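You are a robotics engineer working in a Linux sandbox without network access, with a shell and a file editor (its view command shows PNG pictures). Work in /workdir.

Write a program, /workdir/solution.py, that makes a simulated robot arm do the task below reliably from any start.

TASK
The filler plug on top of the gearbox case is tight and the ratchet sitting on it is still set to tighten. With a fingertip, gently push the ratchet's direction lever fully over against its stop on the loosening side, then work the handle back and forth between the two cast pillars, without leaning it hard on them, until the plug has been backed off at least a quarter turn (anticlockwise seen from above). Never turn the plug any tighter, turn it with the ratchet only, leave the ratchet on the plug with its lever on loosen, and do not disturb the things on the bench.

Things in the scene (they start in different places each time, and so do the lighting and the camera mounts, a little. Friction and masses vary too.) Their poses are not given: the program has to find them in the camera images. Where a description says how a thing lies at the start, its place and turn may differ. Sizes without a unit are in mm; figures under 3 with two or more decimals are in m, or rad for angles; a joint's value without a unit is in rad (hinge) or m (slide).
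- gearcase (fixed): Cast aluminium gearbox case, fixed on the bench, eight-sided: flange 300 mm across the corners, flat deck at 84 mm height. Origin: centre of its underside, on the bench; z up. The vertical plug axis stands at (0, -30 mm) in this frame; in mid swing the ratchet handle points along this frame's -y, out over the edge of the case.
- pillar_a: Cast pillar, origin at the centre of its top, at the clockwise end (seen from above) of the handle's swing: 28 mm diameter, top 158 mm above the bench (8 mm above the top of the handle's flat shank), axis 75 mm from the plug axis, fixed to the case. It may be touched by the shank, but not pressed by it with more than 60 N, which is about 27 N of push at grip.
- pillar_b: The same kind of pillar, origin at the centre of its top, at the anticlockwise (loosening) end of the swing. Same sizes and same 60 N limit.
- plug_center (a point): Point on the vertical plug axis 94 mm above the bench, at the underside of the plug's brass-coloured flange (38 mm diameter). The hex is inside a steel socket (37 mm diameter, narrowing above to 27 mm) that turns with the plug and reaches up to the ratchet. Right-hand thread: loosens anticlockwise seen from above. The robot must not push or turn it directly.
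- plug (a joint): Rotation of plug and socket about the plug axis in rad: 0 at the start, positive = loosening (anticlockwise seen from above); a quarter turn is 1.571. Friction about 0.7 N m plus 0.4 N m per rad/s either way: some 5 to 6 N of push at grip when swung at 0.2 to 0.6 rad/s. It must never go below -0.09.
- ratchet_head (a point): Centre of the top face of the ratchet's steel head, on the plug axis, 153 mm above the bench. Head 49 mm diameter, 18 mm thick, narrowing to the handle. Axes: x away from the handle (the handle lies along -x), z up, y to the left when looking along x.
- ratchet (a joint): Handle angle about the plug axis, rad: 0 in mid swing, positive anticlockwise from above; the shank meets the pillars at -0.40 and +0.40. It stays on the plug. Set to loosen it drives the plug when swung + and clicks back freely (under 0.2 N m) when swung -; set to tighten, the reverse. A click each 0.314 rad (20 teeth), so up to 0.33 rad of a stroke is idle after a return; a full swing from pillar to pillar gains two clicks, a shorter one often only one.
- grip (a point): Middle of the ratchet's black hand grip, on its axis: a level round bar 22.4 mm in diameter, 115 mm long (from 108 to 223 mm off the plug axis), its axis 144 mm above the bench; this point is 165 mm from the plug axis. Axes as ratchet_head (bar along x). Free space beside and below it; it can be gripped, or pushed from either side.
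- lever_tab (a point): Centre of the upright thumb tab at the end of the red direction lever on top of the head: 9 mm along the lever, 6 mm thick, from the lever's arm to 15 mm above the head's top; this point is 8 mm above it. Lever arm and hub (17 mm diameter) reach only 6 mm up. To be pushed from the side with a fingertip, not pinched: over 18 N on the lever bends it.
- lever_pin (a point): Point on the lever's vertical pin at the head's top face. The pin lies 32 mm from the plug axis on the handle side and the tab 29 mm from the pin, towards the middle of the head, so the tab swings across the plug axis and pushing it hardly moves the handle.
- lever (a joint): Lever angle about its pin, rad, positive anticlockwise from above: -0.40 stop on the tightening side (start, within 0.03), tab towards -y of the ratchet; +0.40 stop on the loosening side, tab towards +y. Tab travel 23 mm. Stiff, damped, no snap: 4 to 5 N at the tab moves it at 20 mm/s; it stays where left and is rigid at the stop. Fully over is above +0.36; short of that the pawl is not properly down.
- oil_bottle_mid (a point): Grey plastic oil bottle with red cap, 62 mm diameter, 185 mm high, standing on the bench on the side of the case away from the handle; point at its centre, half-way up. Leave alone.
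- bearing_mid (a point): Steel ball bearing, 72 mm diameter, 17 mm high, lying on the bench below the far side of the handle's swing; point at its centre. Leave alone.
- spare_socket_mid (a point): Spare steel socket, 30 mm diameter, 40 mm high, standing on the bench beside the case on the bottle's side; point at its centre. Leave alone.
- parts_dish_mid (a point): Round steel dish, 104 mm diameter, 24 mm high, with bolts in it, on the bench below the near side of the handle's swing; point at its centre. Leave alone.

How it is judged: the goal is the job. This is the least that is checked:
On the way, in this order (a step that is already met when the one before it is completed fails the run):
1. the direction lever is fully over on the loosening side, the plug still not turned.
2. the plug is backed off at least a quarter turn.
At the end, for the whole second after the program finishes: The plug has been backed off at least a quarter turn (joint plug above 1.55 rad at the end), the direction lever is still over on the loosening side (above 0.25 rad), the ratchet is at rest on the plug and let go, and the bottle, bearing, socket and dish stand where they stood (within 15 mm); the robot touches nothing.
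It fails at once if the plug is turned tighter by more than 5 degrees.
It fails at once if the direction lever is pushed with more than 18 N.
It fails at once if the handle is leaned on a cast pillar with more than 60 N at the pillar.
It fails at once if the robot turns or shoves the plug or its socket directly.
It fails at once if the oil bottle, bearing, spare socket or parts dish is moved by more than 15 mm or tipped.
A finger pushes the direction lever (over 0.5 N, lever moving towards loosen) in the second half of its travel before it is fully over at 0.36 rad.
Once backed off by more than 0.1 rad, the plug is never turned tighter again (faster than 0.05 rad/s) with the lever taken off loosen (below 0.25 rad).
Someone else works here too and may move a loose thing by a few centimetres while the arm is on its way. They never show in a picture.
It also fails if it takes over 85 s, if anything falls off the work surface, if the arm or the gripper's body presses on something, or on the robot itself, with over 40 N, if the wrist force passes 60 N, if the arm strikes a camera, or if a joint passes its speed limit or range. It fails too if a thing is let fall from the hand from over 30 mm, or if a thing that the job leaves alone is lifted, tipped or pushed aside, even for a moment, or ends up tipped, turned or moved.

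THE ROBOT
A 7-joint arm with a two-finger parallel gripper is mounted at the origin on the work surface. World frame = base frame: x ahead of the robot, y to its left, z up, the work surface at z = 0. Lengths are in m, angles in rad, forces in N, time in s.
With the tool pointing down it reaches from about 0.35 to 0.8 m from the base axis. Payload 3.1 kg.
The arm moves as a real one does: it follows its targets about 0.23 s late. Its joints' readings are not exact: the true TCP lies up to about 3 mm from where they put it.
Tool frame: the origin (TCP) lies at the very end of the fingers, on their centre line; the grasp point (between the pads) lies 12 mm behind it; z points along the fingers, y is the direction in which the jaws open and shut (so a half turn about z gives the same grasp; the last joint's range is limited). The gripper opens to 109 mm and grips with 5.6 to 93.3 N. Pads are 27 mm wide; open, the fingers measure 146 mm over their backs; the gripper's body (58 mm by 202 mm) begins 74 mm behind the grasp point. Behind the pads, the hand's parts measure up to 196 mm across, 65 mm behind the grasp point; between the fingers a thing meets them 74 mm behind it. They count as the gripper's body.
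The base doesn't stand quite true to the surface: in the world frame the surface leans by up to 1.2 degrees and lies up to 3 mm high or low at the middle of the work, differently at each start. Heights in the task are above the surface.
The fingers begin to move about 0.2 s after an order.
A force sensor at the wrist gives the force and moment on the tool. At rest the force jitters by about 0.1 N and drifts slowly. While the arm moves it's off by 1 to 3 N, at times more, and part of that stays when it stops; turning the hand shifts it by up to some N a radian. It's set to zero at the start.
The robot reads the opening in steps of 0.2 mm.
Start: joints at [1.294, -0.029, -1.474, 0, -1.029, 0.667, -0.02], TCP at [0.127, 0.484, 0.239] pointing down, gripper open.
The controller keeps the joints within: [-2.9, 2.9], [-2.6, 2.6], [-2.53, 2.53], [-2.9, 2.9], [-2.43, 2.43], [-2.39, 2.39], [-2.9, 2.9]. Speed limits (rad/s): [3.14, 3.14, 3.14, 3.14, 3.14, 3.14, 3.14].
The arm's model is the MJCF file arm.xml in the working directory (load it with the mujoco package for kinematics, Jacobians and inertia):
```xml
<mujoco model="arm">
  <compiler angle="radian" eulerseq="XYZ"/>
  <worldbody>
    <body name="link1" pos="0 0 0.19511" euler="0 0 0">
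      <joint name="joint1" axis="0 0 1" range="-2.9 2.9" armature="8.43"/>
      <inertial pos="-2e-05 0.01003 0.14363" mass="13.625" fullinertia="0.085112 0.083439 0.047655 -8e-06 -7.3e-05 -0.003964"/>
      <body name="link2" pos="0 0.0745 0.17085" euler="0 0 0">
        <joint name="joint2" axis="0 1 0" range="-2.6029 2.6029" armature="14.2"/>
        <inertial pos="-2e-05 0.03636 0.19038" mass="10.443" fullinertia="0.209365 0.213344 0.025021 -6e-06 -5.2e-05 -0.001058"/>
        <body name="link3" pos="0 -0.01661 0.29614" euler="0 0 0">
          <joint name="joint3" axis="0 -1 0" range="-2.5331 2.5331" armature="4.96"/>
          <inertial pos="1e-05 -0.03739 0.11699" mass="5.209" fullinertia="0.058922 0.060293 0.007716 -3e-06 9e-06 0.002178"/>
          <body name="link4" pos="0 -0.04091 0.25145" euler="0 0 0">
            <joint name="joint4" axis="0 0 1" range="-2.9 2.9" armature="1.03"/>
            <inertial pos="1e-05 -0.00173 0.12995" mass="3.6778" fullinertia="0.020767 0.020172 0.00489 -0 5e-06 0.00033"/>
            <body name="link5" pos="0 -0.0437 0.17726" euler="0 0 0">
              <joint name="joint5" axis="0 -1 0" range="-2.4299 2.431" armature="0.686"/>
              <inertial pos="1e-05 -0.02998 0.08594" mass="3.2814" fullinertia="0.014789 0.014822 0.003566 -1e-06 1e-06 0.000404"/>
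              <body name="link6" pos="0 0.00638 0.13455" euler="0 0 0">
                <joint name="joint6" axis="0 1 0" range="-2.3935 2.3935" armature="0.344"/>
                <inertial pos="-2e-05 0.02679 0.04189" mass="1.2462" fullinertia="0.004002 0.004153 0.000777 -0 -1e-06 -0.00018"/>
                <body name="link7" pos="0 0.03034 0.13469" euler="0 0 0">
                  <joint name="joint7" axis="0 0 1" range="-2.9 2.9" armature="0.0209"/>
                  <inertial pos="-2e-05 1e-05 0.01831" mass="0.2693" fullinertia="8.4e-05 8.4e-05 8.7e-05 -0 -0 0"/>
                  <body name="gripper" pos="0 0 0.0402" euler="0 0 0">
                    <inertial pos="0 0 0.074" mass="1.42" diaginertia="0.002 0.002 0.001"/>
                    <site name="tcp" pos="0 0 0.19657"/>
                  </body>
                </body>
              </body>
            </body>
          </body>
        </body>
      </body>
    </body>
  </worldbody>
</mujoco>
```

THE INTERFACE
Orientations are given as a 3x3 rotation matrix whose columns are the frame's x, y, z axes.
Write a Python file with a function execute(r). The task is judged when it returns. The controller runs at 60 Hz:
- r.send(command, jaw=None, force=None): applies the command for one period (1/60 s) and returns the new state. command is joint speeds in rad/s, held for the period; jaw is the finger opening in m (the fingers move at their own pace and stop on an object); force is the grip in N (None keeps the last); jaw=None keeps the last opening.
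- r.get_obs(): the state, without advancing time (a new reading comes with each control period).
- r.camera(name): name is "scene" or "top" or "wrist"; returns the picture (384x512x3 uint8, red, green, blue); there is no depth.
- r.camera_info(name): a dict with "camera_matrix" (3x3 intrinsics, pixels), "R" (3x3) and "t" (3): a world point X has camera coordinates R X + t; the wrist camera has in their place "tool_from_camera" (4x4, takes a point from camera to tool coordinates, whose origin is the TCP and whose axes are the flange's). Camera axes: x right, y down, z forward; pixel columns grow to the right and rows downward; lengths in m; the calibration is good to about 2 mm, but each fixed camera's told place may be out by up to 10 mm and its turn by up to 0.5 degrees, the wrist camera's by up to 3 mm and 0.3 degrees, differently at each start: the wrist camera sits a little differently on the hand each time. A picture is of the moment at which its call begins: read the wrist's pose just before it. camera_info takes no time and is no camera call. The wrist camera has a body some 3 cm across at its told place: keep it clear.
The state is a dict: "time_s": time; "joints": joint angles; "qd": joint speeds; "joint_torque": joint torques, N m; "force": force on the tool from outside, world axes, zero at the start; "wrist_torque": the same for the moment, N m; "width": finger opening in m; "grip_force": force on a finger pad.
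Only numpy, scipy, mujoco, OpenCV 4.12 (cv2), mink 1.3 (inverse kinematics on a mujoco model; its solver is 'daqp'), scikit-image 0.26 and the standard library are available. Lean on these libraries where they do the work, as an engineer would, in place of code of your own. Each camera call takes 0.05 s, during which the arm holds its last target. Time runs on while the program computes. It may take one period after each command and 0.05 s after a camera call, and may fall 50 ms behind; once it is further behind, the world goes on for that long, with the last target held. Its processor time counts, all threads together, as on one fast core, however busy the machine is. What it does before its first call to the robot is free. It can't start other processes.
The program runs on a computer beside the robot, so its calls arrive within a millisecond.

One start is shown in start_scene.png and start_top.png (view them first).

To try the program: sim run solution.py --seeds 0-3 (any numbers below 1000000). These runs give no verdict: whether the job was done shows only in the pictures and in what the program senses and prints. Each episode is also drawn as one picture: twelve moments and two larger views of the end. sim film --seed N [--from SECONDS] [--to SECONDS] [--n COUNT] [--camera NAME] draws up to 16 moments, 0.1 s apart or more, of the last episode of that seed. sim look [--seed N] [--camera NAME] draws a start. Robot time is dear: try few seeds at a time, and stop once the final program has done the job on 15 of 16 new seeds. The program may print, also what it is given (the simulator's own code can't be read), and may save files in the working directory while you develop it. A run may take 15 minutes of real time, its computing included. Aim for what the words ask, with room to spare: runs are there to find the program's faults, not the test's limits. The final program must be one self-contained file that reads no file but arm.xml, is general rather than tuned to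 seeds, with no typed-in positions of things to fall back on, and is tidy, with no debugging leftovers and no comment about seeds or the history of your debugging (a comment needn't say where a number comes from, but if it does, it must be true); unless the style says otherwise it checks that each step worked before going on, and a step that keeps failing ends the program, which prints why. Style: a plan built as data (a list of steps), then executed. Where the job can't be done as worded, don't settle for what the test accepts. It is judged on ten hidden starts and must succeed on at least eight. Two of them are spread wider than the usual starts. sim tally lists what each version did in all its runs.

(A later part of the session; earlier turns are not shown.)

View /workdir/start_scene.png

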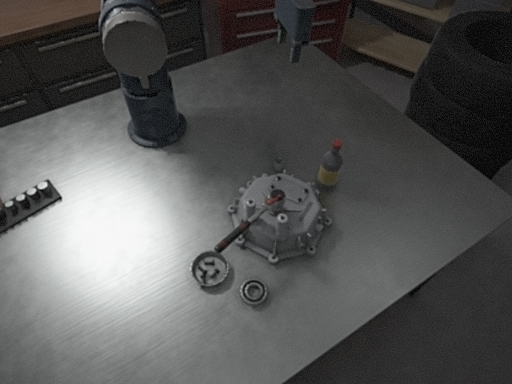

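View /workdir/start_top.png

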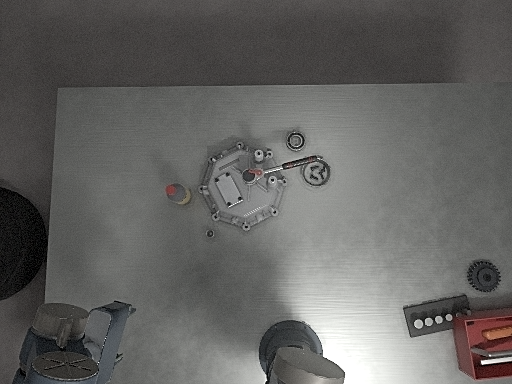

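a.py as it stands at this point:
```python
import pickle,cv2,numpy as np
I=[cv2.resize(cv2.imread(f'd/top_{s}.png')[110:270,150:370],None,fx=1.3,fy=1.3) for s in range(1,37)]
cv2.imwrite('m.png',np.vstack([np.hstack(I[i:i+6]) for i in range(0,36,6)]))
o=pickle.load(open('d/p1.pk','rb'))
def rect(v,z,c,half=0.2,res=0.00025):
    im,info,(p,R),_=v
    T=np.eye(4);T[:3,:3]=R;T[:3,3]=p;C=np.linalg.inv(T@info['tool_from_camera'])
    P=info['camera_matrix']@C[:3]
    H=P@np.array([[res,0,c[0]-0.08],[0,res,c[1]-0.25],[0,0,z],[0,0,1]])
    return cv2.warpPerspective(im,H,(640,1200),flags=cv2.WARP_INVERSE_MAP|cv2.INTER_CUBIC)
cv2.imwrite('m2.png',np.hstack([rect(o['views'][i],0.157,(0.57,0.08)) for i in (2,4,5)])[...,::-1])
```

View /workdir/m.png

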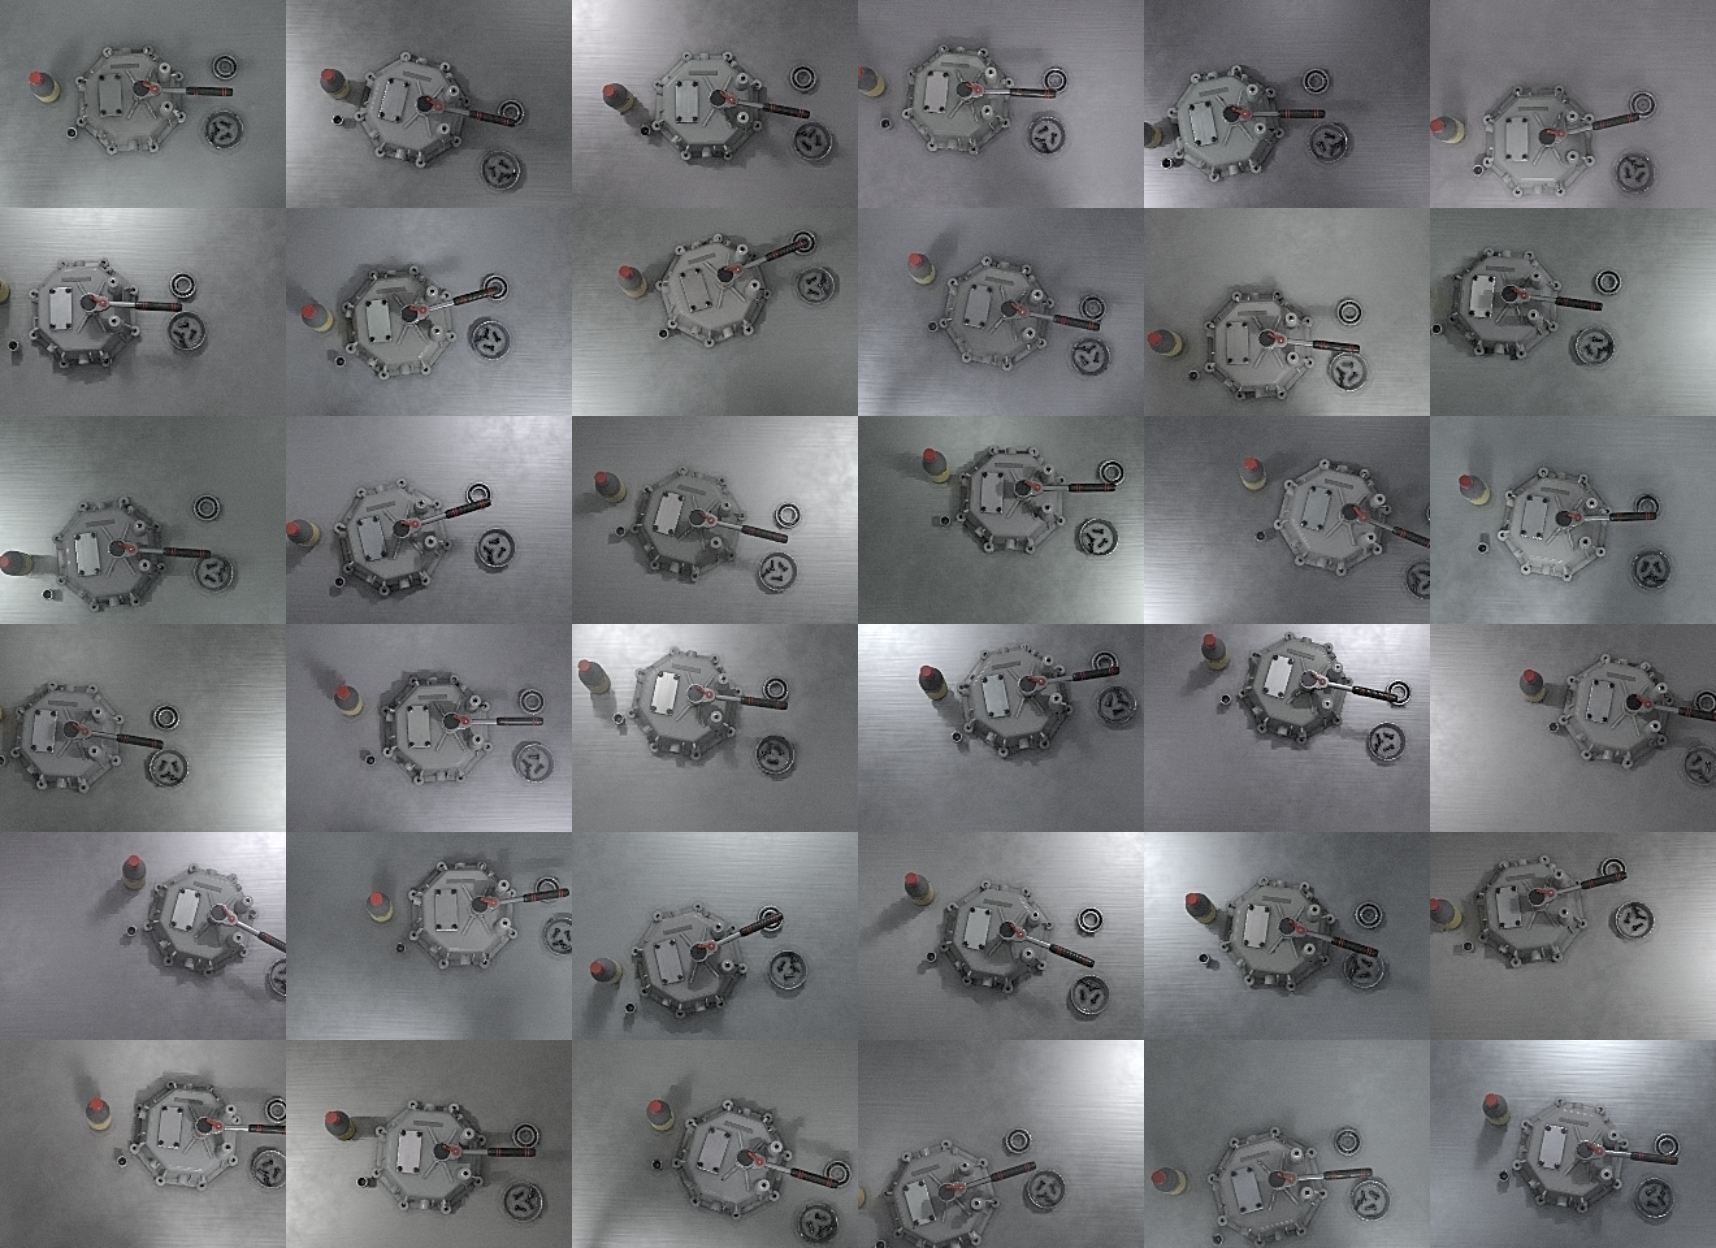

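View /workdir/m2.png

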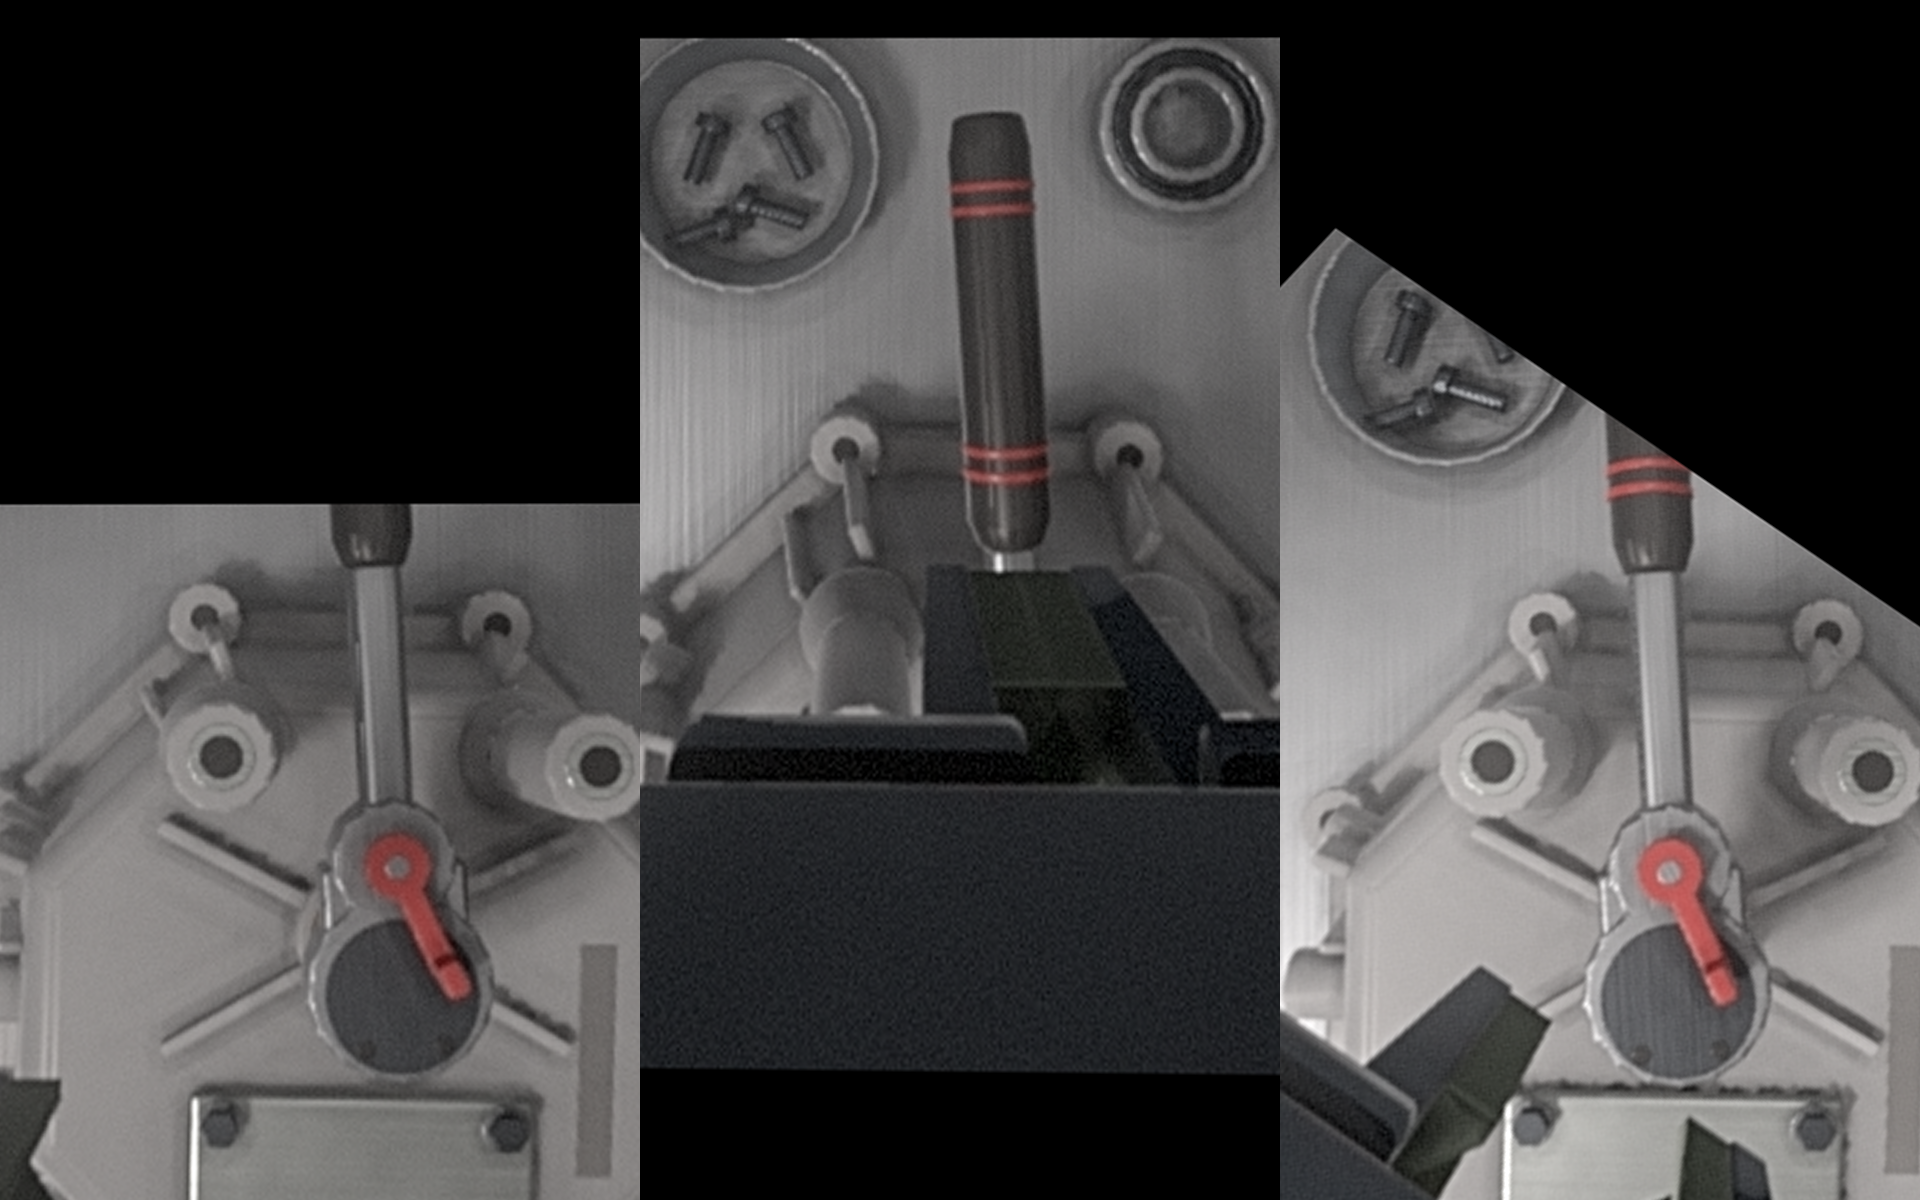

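```bash
cd /workdir; cat > solution.py <<'E'
"""Set a ratchet to loosen with a fingertip, then ratchet the filler plug off a quarter turn.

The top camera finds the ratchet roughly; the wrist camera, held straight above the lever's
pin, measures ratchet, lever and pillars; a light touch on the head gives its height. The shut
fingers push the lever to its stop. The jaws then stand loosely astride the grip and swing it
short of both pillars, and the wrist force tells how much of each stroke drove the plug.
The steps are listed in PLAN at the end of the file.

"Ratchet frame": origin on the plug axis, x away from the handle, z up. Units: m, rad, N, s.
"""
from collections import deque, namedtuple
from dataclasses import dataclass

import cv2
import mink
import mujoco
import numpy as np
from scipy import ndimage
from scipy.optimize import least_squares
from scipy.special import expit

# The ratchet and the case. Radii are from the plug axis, heights from the bench.
HEAD_HEIGHT = 0.153
LEVER_HEIGHT = HEAD_HEIGHT + 0.006
PIN_RADIUS = 0.032
GRIP_RADIUS = 0.165
GRIP_HEIGHT = 0.144
GRIP_DIAMETER = 0.0224
RING_RADII = (0.133, 0.200)        # the two pairs of red rings on the grip
PILLAR_RADIUS = 0.075
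PILLAR_BEARING = 0.682             # of each pillar's axis from mid swing
TAB_FACE_ON_TIGHTEN = -0.0158      # ratchet y of the tab's pushed corner at either stop
TAB_FACE_ON_LOOSEN = 0.0068
LEVER_OVER = 0.37
QUARTER_TURN = np.pi / 2

# The robot.
DT = 1 / 60
REACH = (0.30, 0.85)
JOINT_SPEED = 1.8
JAW_OPEN = 0.109
FINGER_THICKNESS = 0.0175
FINGER_FORCE = 40.0

# How the job is done.
VIEW_HEIGHT = 0.28                 # of the fingertips; also clears the bottle in transit
BUMP_FORCE = 15.0                  # ends a move that should touch nothing
TOUCH_FORCE = 2.0
PUSH_HEIGHT = 0.0095               # fingertips over the head: above the arm, on the tab
LEVER_STOP_FORCE = 7.0
JAW_PLAY = 0.0025                  # between each pad and the grip
SWING = 0.35                       # each way: two clicks in all, yet short of the pillars
DRIVE_FORCE = 2.8                  # between the push of an idle and of a driving stroke
PILLAR_FORCE = 13.0
TURN_WANTED = QUARTER_TURN + 0.25
MAX_STROKES = 8
DEADLINE = 78.0


class StepFailed(Exception):
    """A step did not have the effect it should."""


def require(condition, reason):
    if not condition:
        raise StepFailed(reason)


def unit(angle):
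    return np.array([np.cos(angle), np.sin(angle)])


def bearing(vector):
    return np.arctan2(vector[1], vector[0])


def wrap(angle):
    return (angle + np.pi) % (2 * np.pi) - np.pi


def turned(vector, angle):
    return vector[0] * unit(angle) + vector[1] * unit(angle + np.pi / 2)


def smooth_progress(duration):
    """Minimum-jerk progress from 0 to 1, one value per control period."""
    s = np.linspace(0, 1, max(2, round(duration / DT)) + 1)[1:]
    return s ** 3 * (10 - 15 * s + 6 * s ** 2)


def steady_progress(duration, ramp=0.4):
    """Progress from 0 to 1 at an even speed, eased in and out over `ramp` seconds."""
    t = np.arange(DT / 2, duration + ramp, DT)
    speed = np.sin(np.pi / 2 * np.clip(np.minimum(t, duration + ramp - t) / ramp, 0, 1)) ** 2
    return np.cumsum(speed) / speed.sum()


# ---------------------------------------------------------------------------------- the arm

class Arm:
    """Cartesian control of the down-pointing tool. A pose is (x, y, z, bearing of tool x)."""

    def __init__(self, robot, model):
        self.robot = robot
        self.state = robot.get_obs()
        self.commanded = mink.Configuration(model, np.array(self.state["joints"]))
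        self.sensed = mink.Configuration(model)
        self.tool_task = mink.FrameTask("tcp", "site", position_cost=1.0, orientation_cost=0.5)
        self.posture_task = mink.PostureTask(model, cost=[0, 0, 0, 0.01, 0, 0.003, 0], gain=0.02)
        self.posture_task.set_target(self.commanded.q)
        self.limits = [
            mink.ConfigurationLimit(model, min_distance_from_limits=0.05),
            mink.VelocityLimit(model, {model.joint(i).name: JOINT_SPEED for i in range(model.njnt)}),
        ]
        self.target = self.pose()
        self.jaw = JAW_OPEN
        self.force_zero = np.zeros(3)
        self.recent_forces = deque([np.zeros(3)], maxlen=15)

    def tool_frame(self):
        """World from tool (4x4), by the joint readings."""
        self.sensed.update(np.array(self.state["joints"]))
        return self.sensed.get_transform_frame_to_world("tcp", "site").as_matrix()

    def pose(self):
        frame = self.tool_frame()
        return np.append(frame[:3, 3], bearing(frame[:2, 0]))

    def force(self, periods=3):
        return np.median(list(self.recent_forces)[-periods:], axis=0) - self.force_zero

    def track(self, pose):
        """Steer for `pose` during one control period."""
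        self.target = np.array(pose)
        rotation = mink.SO3.from_rpy_radians(np.pi, 0, pose[3])
        self.tool_task.set_target(mink.SE3.from_rotation_and_translation(rotation, self.target[:3]))
        speeds = mink.solve_ik(self.commanded, [self.tool_task, self.posture_task], DT, "daqp",
                               damping=1e-6, limits=self.limits)
        self.commanded.integrate_inplace(speeds, DT)
        self.state = self.robot.send(speeds, jaw=self.jaw, force=FINGER_FORCE)
        self.recent_forces.append(np.array(self.state["force"]))

    def hold(self, duration):
        for _ in range(round(duration / DT)):
            self.track(self.target)

    def zero_force(self):
        self.hold(self.recent_forces.maxlen * DT)
        self.force_zero = np.mean(self.recent_forces, axis=0)

    def zero_tracking_error(self):
        """At rest and touching nothing: take the joint readings as the commanded joints."""
        self.commanded.update(np.array(self.state["joints"]))
        self.target[:3] = self.pose()[:3]

    def follow(self, poses, stop, settle=0.5):
        """Follow `poses`. If `stop()` comes true, stay where the tool is and return True."""
        for pose in list(poses) + [poses[-1]] * round(settle / DT):
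            self.track(pose)
            if stop():
                self.target = self.pose()
                return True
        return False

    def line(self, goal, progress):
        change = np.array(goal) - self.target
        change[3] = wrap(change[3])
        return self.target + np.outer(progress, change)

    def move(self, goal, speed=0.15, settle=0.5, bump=BUMP_FORCE):
        """Move in a straight line through free space."""
        distance = np.linalg.norm(np.array(goal)[:3] - self.target[:3])
        duration = 0.5 + max(distance / speed, abs(wrap(goal[3] - self.target[3])) / 0.9)
        bumped = self.follow(self.line(goal, smooth_progress(duration)),
                             lambda: np.linalg.norm(self.force(5)) > bump, settle)
        require(not bumped, "the hand met something on its way")

    def rise(self, height, settle=0.0):
        self.move([*self.target[:2], max(height, self.target[2]), self.target[3]],
                  settle=settle, bump=2 * BUMP_FORCE)

    def press(self, goal, speed, limit):
        """Creep towards `goal`; stop and return True once resisted with more than `limit`."""
        way = np.array(goal)[:3] - self.target[:3]
        distance = np.linalg.norm(way)
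        return self.follow(self.line(goal, steady_progress(distance / speed, ramp=0.2)),
                           lambda: -self.force() @ way / distance > limit, settle=0.2)

    def set_jaw(self, opening):
        self.jaw = opening
        for _ in range(round(2.0 / DT)):
            if abs(self.state["width"] - opening) < 0.0015:
                return
            self.track(self.target)
        raise StepFailed(f"the jaws stopped at {1000 * self.state['width']:.0f} mm")


# ---------------------------------------------------------------------------------- vision

class PlanView:
    """A picture redrawn on the level plane of the lever: columns along x, rows along y."""

    def __init__(self, picture, projection, centre, half_size, pixel):
        self.corner = np.array(centre) - half_size
        self.pixel = pixel
        size = round(2 * half_size / pixel)
        plane = np.array([[pixel, 0, self.corner[0]], [0, pixel, self.corner[1]],
                          [0, 0, LEVER_HEIGHT], [0, 0, 1]])
        rgb = cv2.warpPerspective(picture, projection @ plane, (size, size),
                                  flags=cv2.WARP_INVERSE_MAP | cv2.INTER_LINEAR).astype(np.float32)
        red, other = rgb[..., 0], np.maximum(rgb[..., 1], rgb[..., 2])
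        self.redness = (red - other) / (red + other + 40)
        self.brightness = np.log(rgb[..., 1] + 10)

    def points(self, mask):
        return self.corner + self.pixel * np.argwhere(mask)[:, ::-1]

    def sample(self, layer, points):
        index = (points - self.corner) / self.pixel
        return ndimage.map_coordinates(layer, [index[..., 1], index[..., 0]], order=1)

    def blurred(self, layer, sigma):
        return cv2.GaussianBlur(layer, (0, 0), sigma / self.pixel)

    def ring_mean(self, layer, inner, outer):
        n = int(outer / self.pixel)
        radius = self.pixel * np.hypot(*np.mgrid[-n:n + 1, -n:n + 1])
        kernel = ((radius >= inner) & (radius <= outer)).astype(np.float32)
        return cv2.filter2D(layer, -1, kernel / kernel.sum())


def square_of_points(centre, half_size, step):
    offsets = np.arange(-half_size, half_size + step / 2, step)
    return centre + np.stack(np.meshgrid(offsets, offsets), axis=-1).reshape(-1, 2)


def spot_ratchet(picture, projection):
    """From afar: a red spot in line with a dark, red-ringed bar. Returns (pin, handle bearing)."""
    view = PlanView(picture, projection, (0, 0), REACH[1] + 0.2, 0.003)
    red = view.blurred(view.redness, 0.005) - view.blurred(view.redness, 0.03)
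    spots = view.points((red == ndimage.maximum_filter(red, 9)) & (red > 0.02))
    distance = np.linalg.norm(spots, axis=1)
    spots = spots[(distance > REACH[0]) & (distance < REACH[1])]
    require(len(spots), "nothing red within reach")

    angles = np.radians(np.arange(0, 360, 1.5))
    along, across = unit(angles).T[:, None], unit(angles + np.pi / 2).T[:, None]
    spot_radius = PIN_RADIUS - 0.005
    bar = spots[:, None, None] + along * (np.linspace(0.115, 0.215, 15)[:, None] - spot_radius)
    rings = spots[:, None, None] + along * (np.array(RING_RADII)[:, None] - spot_radius)
    beside = np.minimum(*(view.sample(view.brightness, bar + side * across) for side in (-0.02, 0.02)))
    darkness = np.median(beside - view.sample(view.blurred(view.brightness, 0.003), bar), axis=-1)
    ringed = view.sample(ndimage.maximum_filter(red, 5), rings).min(axis=-1)
    score = darkness.clip(0, 0.5) * ringed.clip(0, 0.04) * view.sample(red, spots).clip(0, 0.1)[:, None]
    spot, angle = np.unravel_index(score.argmax(), score.shape)
    require(score[spot, angle] > 5e-5, "no ratchet in the picture")
    return spots[spot] + (PIN_RADIUS - spot_radius) * unit(angles[angle]), angles[angle]


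def red_cover(view, points):
    """How far (0 to 1) each point lies on the red paint that is the reddest among them."""
    redness = view.sample(view.redness, points)
    ground, paint = np.median(redness), np.percentile(redness, 98)
    require(paint - ground > 0.04, "red paint not seen where it should be")
    return np.clip(((redness - ground) / (paint - ground) - 0.2) / 0.4, 0, 1)


def fit_lever(view, near):
    """Fit the lever's outline, a pierced hub with an arm. Returns (pin, bearing of the arm)."""
    hub = view.ring_mean(view.redness, 0.004, 0.008) - view.ring_mean(view.redness, 0.010, 0.013)
    points = square_of_points(near, 0.03, view.pixel)
    pin = points[view.sample(hub, points).argmax()]
    angles = np.radians(np.arange(0, 360, 3))
    spokes = pin + unit(angles).T[:, None] * np.linspace(0.012, 0.030, 10)[:, None]
    angle = angles[view.sample(view.redness, spokes).mean(axis=1).argmax()]

    points = square_of_points(pin + 0.013 * unit(angle), 0.026, view.pixel)
    cover = red_cover(view, points)

    def misfit(x):
        offset = 1000 * (points - pin) - x[:2]
        radius, along, across = np.hypot(*offset.T), offset @ unit(x[2]), offset @ unit(x[2] + np.pi / 2)
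        in_arm = np.minimum(3.5 - abs(across), np.minimum(along, 34.5 - along))
        inside = np.minimum(np.maximum(8.7 - radius, in_arm), radius - 2.8)
        return expit(inside / 0.4) - cover

    fit = least_squares(misfit, [0, 0, angle], x_scale=[1, 1, 0.04], max_nfev=20)
    require(2 * fit.cost < 0.3 * cover.sum(), "the red patch is not shaped like the lever")
    return pin + fit.x[:2] / 1000, fit.x[2]


def fit_handle(view, pin, rough):
    """Bearing of the handle: from the pin through the middle of the nearer red rings."""
    distance = RING_RADII[0] - PIN_RADIUS
    points = square_of_points(pin + distance * unit(rough), 0.028, view.pixel)
    offsets = points[red_cover(view, points) > 0.6] - pin
    offsets = offsets[abs(np.linalg.norm(offsets, axis=1) - distance) < 0.012]
    require(len(offsets) > 50, "the grip's rings are not seen")
    edges = np.percentile(wrap(bearing(offsets.T) - rough), [4, 96])
    require(0.014 < np.ptp(edges) * distance < 0.026, "the rings are not as wide as the grip")
    return rough + edges.mean()


def fit_pillars(view, axis, handle):
    """Bearing of the handle in mid swing, from the dark holes in the pillars' tops."""
    hole = view.ring_mean(view.brightness, 0.006, 0.010) - view.ring_mean(view.brightness, 0, 0.005)
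    mids = handle + np.linspace(-0.45, 0.45, 61)
    places = np.array([axis + PILLAR_RADIUS * unit(mids + side * PILLAR_BEARING).T for side in (-1, 1)])
    best = view.sample(hole, places).min(axis=0).argmax()
    holes = []
    for place in places[:, best]:
        points = square_of_points(place, 0.006, view.pixel / 2)
        contrast = view.sample(hole, points)
        require(contrast.max() > 0.12, "a pillar is not seen")
        holes.append(np.average(points, axis=0, weights=(contrast - 0.7 * contrast.max()).clip(0)))
    chord = holes[1] - holes[0]
    require(abs(np.linalg.norm(chord) - 2 * PILLAR_RADIUS * np.sin(PILLAR_BEARING)) < 0.006,
            "the pillars are not as far apart as they should be")
    return handle + wrap(bearing(chord) - np.pi / 2 - handle)


# ---------------------------------------------------------------------------------- the steps

@dataclass
class Job:
    """What is known so far. Bearings are in the world frame."""
    arm: Arm
    camera_place: np.ndarray       # of the wrist camera in the tool frame, x and y
    camera_error: np.ndarray       # what is to be added to the place it is told to have
    pin: np.ndarray = None
    handle: float = None           # bearing of the handle from the plug axis
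    mid_swing: float = None
    lever: float = None
    head_z: float = None
    plug_turn: float = 0.0

    @property
    def axis(self):
        return self.pin - PIN_RADIUS * unit(self.handle)

    def on_head(self, x, y, z):
        """Tool pose at a point of the ratchet frame, z from the head's top, jaws across the handle."""
        return [*(self.axis - turned((x, y), self.handle)), self.head_z + z, self.handle]


def tool_to_world(vector, yaw):
    return turned((vector[0], -vector[1]), yaw)


def view_from_above_pin(job, yaw):
    """Put the wrist camera straight above the pin, where heights hardly shift the bearings seen."""
    arm = job.arm
    arm.jaw = JAW_OPEN
    if arm.target[2] < VIEW_HEIGHT - 0.06:
        arm.rise(VIEW_HEIGHT - 0.06)
    place = job.pin - tool_to_world(job.camera_place + job.camera_error, yaw)
    arm.move([*place, VIEW_HEIGHT, yaw], speed=0.25, settle=0.7)
    info = arm.robot.camera_info("wrist")
    mount = np.array(info["tool_from_camera"])
    mount[:2, 3] += job.camera_error
    projection = info["camera_matrix"] @ np.linalg.inv(arm.tool_frame() @ mount)[:3]
    picture = np.mean([arm.robot.camera("wrist") for _ in range(2)], axis=0, dtype=np.float32)
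    return PlanView(picture, projection, job.pin, 0.16, 0.0005)


def measure_ratchet(job):
    view = view_from_above_pin(job, job.handle)
    job.pin, lever_bearing = fit_lever(view, job.pin)
    job.handle = fit_handle(view, job.pin, job.handle)
    job.lever = wrap(lever_bearing - job.handle - np.pi)
    require(abs(job.lever) < 0.5, "the lever is seen outside its travel")
    return view


def find_ratchet(job):
    arm = job.arm
    arm.rise(VIEW_HEIGHT, settle=0.6)
    arm.zero_tracking_error()
    reasons = []
    for name in ("top", "scene"):
        info = arm.robot.camera_info(name)
        projection = info["camera_matrix"] @ np.column_stack([info["R"], info["t"]])
        try:
            job.pin, job.handle = spot_ratchet(arm.robot.camera(name), projection)
        except StepFailed as failure:
            reasons.append(f"{name} camera: {failure}")
        else:
            return f"pin near {job.pin.round(3)}"
    raise StepFailed("; ".join(reasons))


def calibrate_wrist_camera(job):
    """See the pin with the hand turned two ways: the disagreement is the camera's misplacement."""
    yaws = (job.handle - np.pi / 2, job.handle)
    pins = []
    for yaw in yaws:
        job.pin, _ = fit_lever(view_from_above_pin(job, yaw), job.pin)
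        pins.append(job.pin)
    first, second = (tool_to_world(np.eye(2), yaw) for yaw in yaws)
E
python - <<'E'
s=open('/workdir/solution.py').read()
s=s.replace("    first, second = (tool_to_world(np.eye(2), yaw) for yaw in yaws)\n",'''    first, second = (tool_axes(yaw) for yaw in yaws)
    error = np.linalg.solve(first - second, pins[1] - pins[0])
    require(np.linalg.norm(error) < 0.01, "the two views of the pin disagree")
    job.camera_error = job.camera_error + error
    job.pin = pins[1] + second @ error
    return f"camera off by {(1000 * job.camera_error).round(1)} mm"


def survey(job):
    view = measure_ratchet(job)
    job.mid_swing = fit_pillars(view, job.axis, job.handle)
    return (f"plug axis at {job.axis.round(4)}, handle at {wrap(job.handle - job.mid_swing):+.3f}, "
            f"lever at {job.lever:+.3f}")


def touch_head(job):
    """Feel for the top of the head, on the part away from the lever."""
    arm = job.arm
    job.head_z = HEAD_HEIGHT
    arm.jaw = 0.0
    arm.move(job.on_head(0.018, 0.012, 0.030), settle=0.0)
    arm.set_jaw(0.0)
    arm.move(job.on_head(0.018, 0.012, 0.011))
    arm.zero_force()
    touched = arm.press(job.on_head(0.018, 0.012, -0.011), speed=0.004, limit=TOUCH_FORCE)
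    job.head_z = arm.pose()[2]
    arm.rise(job.head_z + 0.024)
    require(touched, "the head was not felt")
    return f"its top is at z = {job.head_z:.4f}"


def push_lever(job):
    """Push the tab over with the back of the shut fingers until the stop is felt, then look."""
    arm = job.arm

    def finger_at(face_y, height=PUSH_HEIGHT):
        return job.on_head(-0.002, face_y - FINGER_THICKNESS, height)

    start = TAB_FACE_ON_TIGHTEN - 0.006
    arm.jaw = 0.0
    arm.move(finger_at(start, 0.024), settle=0.2)
    arm.set_jaw(0.0)
    arm.move(finger_at(start), speed=0.03, bump=LEVER_STOP_FORCE)
    arm.zero_force()
    stopped = (arm.press(finger_at(TAB_FACE_ON_LOOSEN - 0.004), speed=0.010, limit=LEVER_STOP_FORCE)
               or arm.press(finger_at(TAB_FACE_ON_LOOSEN + 0.006), speed=0.002, limit=LEVER_STOP_FORCE))
    face_y = (arm.pose()[:2] - job.axis) @ unit(job.handle - np.pi / 2) + FINGER_THICKNESS
    arm.move(finger_at(face_y - 0.008), settle=0.2, bump=2 * BUMP_FORCE)
    measure_ratchet(job)
    require(stopped, "the lever's stop was not felt")
    require(job.lever > LEVER_OVER, f"the lever is only at {job.lever:+.3f}")
    return f"stop felt at y = {1000 * face_y:.1f} mm, lever seen at {job.lever:+.3f}"


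def on_grip(job, axis, handle, lift=0.0):
    """Tool pose with the grip between the pads, the handle having the given bearing."""
    height = job.head_z - HEAD_HEIGHT + GRIP_HEIGHT - 0.014
    return [*(axis + GRIP_RADIUS * unit(handle)), height + lift, handle]


def straddle_grip(job):
    arm = job.arm
    arm.rise(VIEW_HEIGHT - 0.06)
    arm.jaw = 0.07
    arm.move(on_grip(job, job.axis, job.handle, lift=0.05), settle=0.1)
    arm.move(on_grip(job, job.axis, job.handle), speed=0.08)
    arm.zero_force()
    arm.set_jaw(GRIP_DIAMETER + 2 * JAW_PLAY)
    return f"jaws at {1000 * arm.state['width']:.1f} mm"


def swing(job, sense, limit):
    """Swing the handle to the loosening (+1) or the far (-1) end, or until resisted by `limit`.

    Returns the angle through which the handle resisted as it does when it drives the plug.
    """
    arm, axis = job.arm, job.axis
    play = JAW_PLAY / GRIP_RADIUS
    start = job.mid_swing + wrap(arm.target[3] - job.mid_swing)
    arc = job.mid_swing + sense * (SWING + play) - start
    angles, pushes = [], []

    def resisted():
        angle = bearing(arm.pose()[:2] - axis)
        angles.append(sense * wrap(angle - job.mid_swing))
        pushes.append(-sense * arm.force(5)[:2] @ unit(angle + np.pi / 2))
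        return pushes[-1] > limit

    progress = steady_progress(abs(arc) / 0.35, ramp=0.7)
    arm.follow([on_grip(job, axis, start + arc * s) for s in progress], resisted, settle=0.4)
    job.handle = job.mid_swing + sense * (angles[-1] - play)
    job.pin = axis + PIN_RADIUS * unit(job.handle)
    return np.diff(angles)[np.array(pushes[1:]) > DRIVE_FORCE].sum()


def work_handle(job):
    """Stroke, beginning in the loosening sense, until the driven angles add up to enough."""
    gains = []
    while True:
        gains.append(swing(job, +1, PILLAR_FORCE))
        job.plug_turn += gains[-1]
        if job.plug_turn > TURN_WANTED:
            return f"strokes gained {np.round(gains, 2)}, {job.plug_turn:.2f} rad in all"
        require(len(gains) < 3 or sum(gains[-2:]) > 0.2, "the strokes do not drive the plug")
        require(len(gains) < MAX_STROKES and job.arm.state["time_s"] < DEADLINE - 6,
                f"out of time with the plug backed off {job.plug_turn:.2f} rad")
        swing(job, -1, PILLAR_FORCE)


def let_go(job):
    job.arm.set_jaw(0.07)
    job.arm.rise(VIEW_HEIGHT - 0.06)
    return "hand clear"


def check_lever(job):
    measure_ratchet(job)
    require(job.lever > LEVER_OVER, f"the lever is at {job.lever:+.3f}")
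    return f"lever at {job.lever:+.3f}, handle at {wrap(job.handle - job.mid_swing):+.3f}"


Step = namedtuple("Step", "name action tries")

PLAN = [
    Step("find the ratchet", find_ratchet, 3),
    Step("calibrate the wrist camera", calibrate_wrist_camera, 2),
    Step("survey ratchet and pillars", survey, 3),
    Step("touch the head", touch_head, 2),
    Step("push the lever over", push_lever, 3),
    Step("straddle the grip", straddle_grip, 2),
    Step("work the handle", work_handle, 1),
    Step("let go", let_go, 2),
    Step("check the lever", check_lever, 2),
]


def run_step(step, job):
    """Try a step until it works; return whether it did."""
    for attempt in range(1, step.tries + 1):
        try:
            result = step.action(job)
        except StepFailed as failure:
            print(f"{step.name}: try {attempt} of {step.tries} failed: {failure}")
        else:
            print(f"{job.arm.state['time_s']:5.1f} s  {step.name}: {result}")
            return True
    return False


def execute(r):
    model = mujoco.MjModel.from_xml_path("arm.xml")
    camera_place = np.array(r.camera_info("wrist")["tool_from_camera"])[:2, 3]
    job = Job(Arm(r, model), camera_place, camera_error=np.zeros(2))
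    for step in PLAN:
        if not run_step(step, job):
            print(f"Giving up: could not {step.name}.")
            job.arm.rise(VIEW_HEIGHT, settle=0.5)
            return
    print("Done.")
''')
s=s.replace('''def tool_to_world(vector, yaw):
    return turned((vector[0], -vector[1]), yaw)
''','''def tool_axes(yaw):
    """The down-pointing tool's x and y axes in the world's plan, as columns."""
    return np.column_stack([unit(yaw), unit(yaw - np.pi / 2)])
''').replace("tool_to_world(job.camera_place + job.camera_error, yaw)","tool_axes(yaw) @ (job.camera_place + job.camera_error)")
open('/workdir/solution.py','w').write(s)
E
cat > a.py <<'E'
import pickle,cv2,numpy as np,time
import solution as S
o=pickle.load(open('d/p1.pk','rb'))
i=o['fixed']['top'][1];P=i['camera_matrix']@np.c_[i['R'],i['t']]
ims=[]
for s in range(1,37):
    im=cv2.imread(f'd/top_{s}.png');t=time.time()
    try:
        p,a=S.spot_ratchet(im[...,::-1].copy(),P)
        for q in (p,p+0.19*S.unit(a)):
            u=P@np.r_[q,0.159,1];cv2.circle(im,tuple(np.round(u[:2]/u[2]).astype(int)),2,(0,255,0),1)
        print(s,p.round(3),round(a,2),round(time.time()-t,3))
    except S.StepFailed as e: print(s,e)
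    ims.append(cv2.resize(im[110:270,170:390],None,fx=1.3,fy=1.3))
cv2.imwrite('m.png',np.vstack([np.hstack(ims[i:i+6]) for i in range(0,36,6)]))
im,i=o['fixed']['scene'];print(S.spot_ratchet(im,i['camera_matrix']@np.c_[i['R'],i['t']]))
for k in (1,2,3,5):
    im,info,(p,R),_=o['views'][k]
    T=np.eye(4);T[:3,:3]=R;T[:3,3]=p;P=info['camera_matrix']@np.linalg.inv(T@info['tool_from_camera'])[:3]
    t=time.time();v=S.PlanView(im,P,(0.59,0.05),0.16,0.0005)
    pin,l=S.fit_lever(v,np.array((0.59,0.05)));print(pin,l)
    try:
        h=S.fit_handle(v,pin,-1.57);print(h,S.wrap(l-h-np.pi),S.fit_pillars(v,pin-0.032*S.unit(h),h),time.time()-t)
    except S.StepFailed as e: print(e)
E
python a.py
```

View /workdir/m.png

```text
1 [ 0.123 -0.476] 4.74 0.042
2 [ 0.123 -0.625] 1.65 0.039
3 [0.559 0.061] 4.4 0.043
4 [0.582 0.145] 4.63 0.042
5 [ 0.132 -0.464] 4.69 0.041
6 [0.475 0.121] 4.84 0.034
7 [0.575 0.202] 4.61 0.039
8 [ 0.114 -0.619] 1.6 0.042
9 [ 0.132 -0.473] 4.69 0.035
10 [-0.    -0.613] 1.6 0.038
11 [0.479 0.106] 4.5 0.039
12 [ 0.12  -0.455] 4.66 0.037
13 [ 0.132 -0.476] 4.71 0.043
14 [ 0.129 -0.625] 1.6 0.041
15 [ 0.126 -0.479] 4.63 0.039
16 [0.623 0.001] 4.61 0.04
17 [ 0.114 -0.479] 4.69 0.034
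18 [0.549 0.076] 4.66 0.04
19 [ 0.117 -0.461] 4.71 0.041
20 [ 0.144 -0.586] 1.62 0.041
21 [ 0.123 -0.455] 4.69 0.038
22 [ 0.657 -0.008] 4.76 0.036
23 [ 0.132 -0.628] 1.6 0.05
24 [ 0.105 -0.476] 4.63 0.042
25 [ 0.156 -0.485] 4.79 0.037
26 [ 0.123 -0.452] 4.71 0.043
27 [ 0.132 -0.467] 4.63 0.043
28 [0.547 0.044] 4.21 0.039
29 [0.559 0.058] 4.32 0.035
30 [0.652 0.154] 4.84 0.037
31 [ 0.108 -0.623] 2.2 0.04
32 [ 0.147 -0.485] 4.74 0.039
33 [ 0.123 -0.476] 4.63 0.042
34 [ 0.117 -0.455] 4.63 0.041
35 [0.462 0.082] 4.79 0.035
36 [ 0.131 -0.628] 1.68 0.042
(array([0.59673832, 0.04300685]), np.float64(4.6600291028248595))
[0.58928927 0.0461444 ] 1.1199848123086493
-1.6477408801947482 -0.37386696108639583 -1.5474798618793988 0.1468508243560791
[0.58916047 0.04657152] 1.1162938048282462
red paint not seen where it should be
[0.58899563 0.04667661] 1.1185810455448248
red paint not seen where it should be
[0.58781728 0.0476452 ] 1.1430748288791748
-1.6319437454453305 -0.3665740792652876 -1.544589316496479 0.07214069366455078
```

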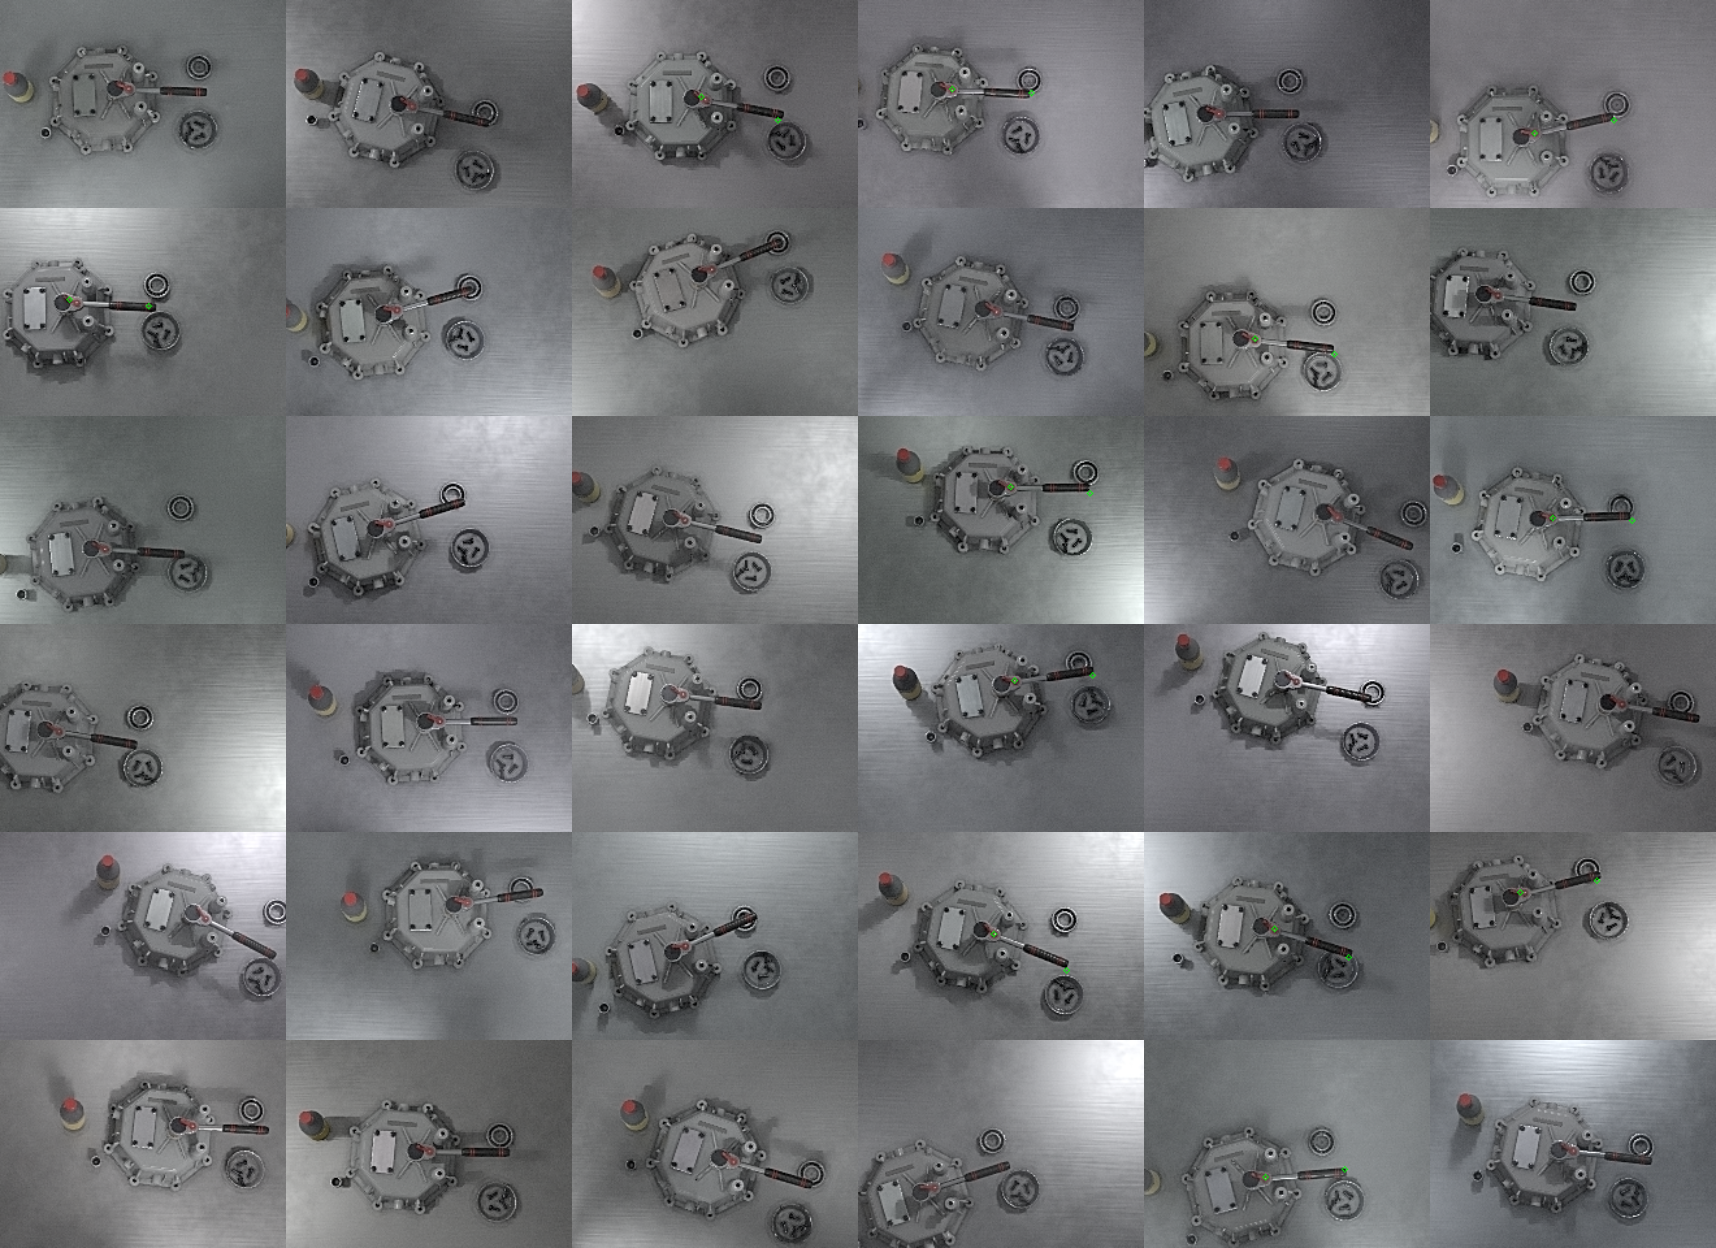

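```bash
cd /workdir; python - <<'E'
s=open('/workdir/solution.py').read()
s=s.replace('''    spots = view.points((red == ndimage.maximum_filter(red, 9)) & (red > 0.02))
''','''    large_red_things = ndimage.minimum_filter(view.redness, 5) > 0.12
    red[ndimage.maximum_filter(large_red_things, 35) & (view.blurred(view.redness, 0.03) > 0.05)] = 0
    spots = view.points((red == ndimage.maximum_filter(red, 9)) & (red > 0.02))
''')
open('/workdir/solution.py','w').write(s)
s=s.replace('''    require(score[spot, angle] > 5e-5''','''    far=np.linalg.norm(spots-spots[spot],axis=1)>0.035
    print('   sc %.1f  d %.2f r %.3f l %.3f  second %.1f'%(score.max()*1e5,darkness[spot,angle],ringed[spot,angle],view.sample(red,spots)[spot],score[far].max()*1e5),spots[far][score[far].max(1).argmax()].round(2),end=' ')
    require(score[spot, angle] > 5e-5''')
open('/workdir/sdbg.py','w').write(s)
E
sed -i 's/import solution as S/import sdbg as S/' a.py; python a.py
```

```text
   sc 200.0  d 0.61 r 0.058 l 0.127  second 1.3 [ 0.57 -0.04] 1 [0.584 0.07 ] 4.58 0.044
   sc 200.0  d 0.50 r 0.077 l 0.125  second 4.0 [0.06 0.8 ] 2 [0.541 0.073] 4.4 0.044
   sc 200.0  d 0.62 r 0.050 l 0.121  second 10.0 [0.06 0.81] 3 [0.559 0.061] 4.4 0.046
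   sc 200.0  d 0.78 r 0.052 l 0.119  second 4.8 [0.05 0.76] 4 [0.582 0.145] 4.63 0.046
   sc 200.0  d 0.56 r 0.095 l 0.141  second 5.4 [0.1  0.54] 5 [0.525 0.196] 4.63 0.045
   sc 200.0  d 0.53 r 0.065 l 0.108  second 3.7 [0.   0.66] 6 [0.475 0.121] 4.84 0.042
   sc 152.9  d 0.57 r 0.031 l 0.123  second 5.0 [-0.02  0.8 ] 7 [0.575 0.202] 4.61 0.047
   sc 200.0  d 0.53 r 0.088 l 0.127  second 7.8 [0.57 0.01] 8 [0.55  0.106] 4.9 0.043
   sc 200.0  d 0.64 r 0.066 l 0.115  second 3.1 [ 0.68 -0.06] 9 [0.646 0.046] 5.0 0.042
   sc 200.0  d 0.53 r 0.087 l 0.115  second 8.1 [0.05 0.79] 10 [0.547 0.04 ] 4.4 0.042
   sc 200.0  d 0.51 r 0.054 l 0.118  second 9.3 [0.02 0.79] 11 [0.479 0.106] 4.5 0.043
   sc 200.0  d 1.01 r 0.075 l 0.116  second 6.3 [0.04 0.78] 12 [0.587 0.205] 4.48 0.042
   sc 200.0  d 0.55 r 0.077 l 0.113  second 2.8 [ 0.46 -0.05] 13 [0.476 0.121] 4.56 0.042
   sc 200.0  d 1.13 r 0.100 l 0.129  second 3.9 [0.03 0.84] 14 [0.535 0.124] 4.92 0.047
   sc 164.8  d 0.88 r 0.043 l 0.082  second 1.8 [0.05 0.82] 15 [0.544 0.1  ] 4.37 0.043
   sc 200.0  d 0.75 r 0.079 l 0.117  second 1.4 [0.02 0.75] 16 [0.623 0.001] 4.61 0.041
   sc 200.0  d 0.50 r 0.092 l 0.123  second 0.8 [ 0.5  -0.18] 17 [ 0.55  -0.094] 4.24 0.041
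   sc 200.0  d 0.63 r 0.078 l 0.117  second 4.9 [0.08 0.82] 18 [0.549 0.076] 4.66 0.043
   sc 200.0  d 0.64 r 0.063 l 0.102  second 3.7 [0.03 0.81] 19 [0.539 0.229] 4.45 0.039
   sc 169.4  d 0.50 r 0.034 l 0.126  second 6.5 [0.04 0.76] 20 [0.561 0.004] 4.69 0.041
   sc 162.2  d 0.72 r 0.060 l 0.081  second 2.1 [-0.02  0.79] 21 [0.626 0.1  ] 4.48 0.042
   sc 200.0  d 0.97 r 0.096 l 0.114  second 9.2 [ 0.67 -0.11] 22 [ 0.657 -0.008] 4.76 0.043
   sc 150.3  d 1.65 r 0.068 l 0.075  second 3.0 [0.05 0.8 ] 23 [0.655 0.001] 4.4 0.044
   sc 200.0  d 0.56 r 0.061 l 0.138  second 4.7 [0.03 0.61] 24 [ 0.605 -0.08 ] 4.42 0.041
   sc 150.0  d 0.78 r 0.049 l 0.075  second 2.9 [ 0.53 -0.21] 25 [ 0.579 -0.127] 4.14 0.04
   sc 200.0  d 0.51 r 0.098 l 0.133  second 5.5 [0.03 0.6 ] 26 [ 0.624 -0.065] 4.76 0.041
   sc 200.0  d 0.73 r 0.089 l 0.124  second 13.9 [0.08 0.81] 27 [0.521 0.1  ] 5.03 0.047
   sc 200.0  d 0.50 r 0.081 l 0.118  second 2.6 [0.02 0.6 ] 28 [0.547 0.044] 4.21 0.044
   sc 200.0  d 0.63 r 0.106 l 0.125  second 8.0 [ 0.52 -0.04] 29 [0.559 0.058] 4.32 0.04
   sc 200.0  d 0.59 r 0.055 l 0.113  second 3.1 [0.01 0.8 ] 30 [0.652 0.154] 4.84 0.041
   sc 200.0  d 0.66 r 0.095 l 0.139  second 10.0 [0.04 0.75] 31 [ 0.585 -0.092] 4.63 0.041
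   sc 200.0  d 0.53 r 0.045 l 0.138  second 1.8 [ 0.52 -0.08] 32 [0.53 0.04] 4.58 0.039
   sc 200.0  d 0.76 r 0.092 l 0.136  second 4.3 [0.09 0.71] 33 [ 0.499 -0.017] 4.35 0.041
   sc 200.0  d 0.63 r 0.060 l 0.111  second 5.1 [0.05 0.77] 34 [0.442 0.19 ] 4.92 0.043
   sc 200.0  d 0.67 r 0.061 l 0.108  second 1.0 [ 0.47 -0.02] 35 [0.462 0.082] 4.79 0.04
   sc 200.0  d 0.67 r 0.055 l 0.109  second 3.7 [ 0.51 -0.07] 36 [0.527 0.028] 4.5 0.042
   sc 128.5  d 0.59 r 0.094 l 0.064  second 6.9 [0.02 0.68] (array([0.59673832, 0.04300685]), np.float64(4.6600291028248595))
[0.58928927 0.0461444 ] 1.1199848123086493
-1.6477408801947482 -0.37386696108639583 -1.5474798618793988 0.0839684009552002
[0.58916047 0.04657152] 1.1162938048282462
red paint not seen where it should be
[0.58899563 0.04667661] 1.1185810455448248
red paint not seen where it should be
[0.58781728 0.0476452 ] 1.1430748288791748
-1.6319437454453305 -0.3665740792652876 -1.544589316496479 0.06803345680236816
```

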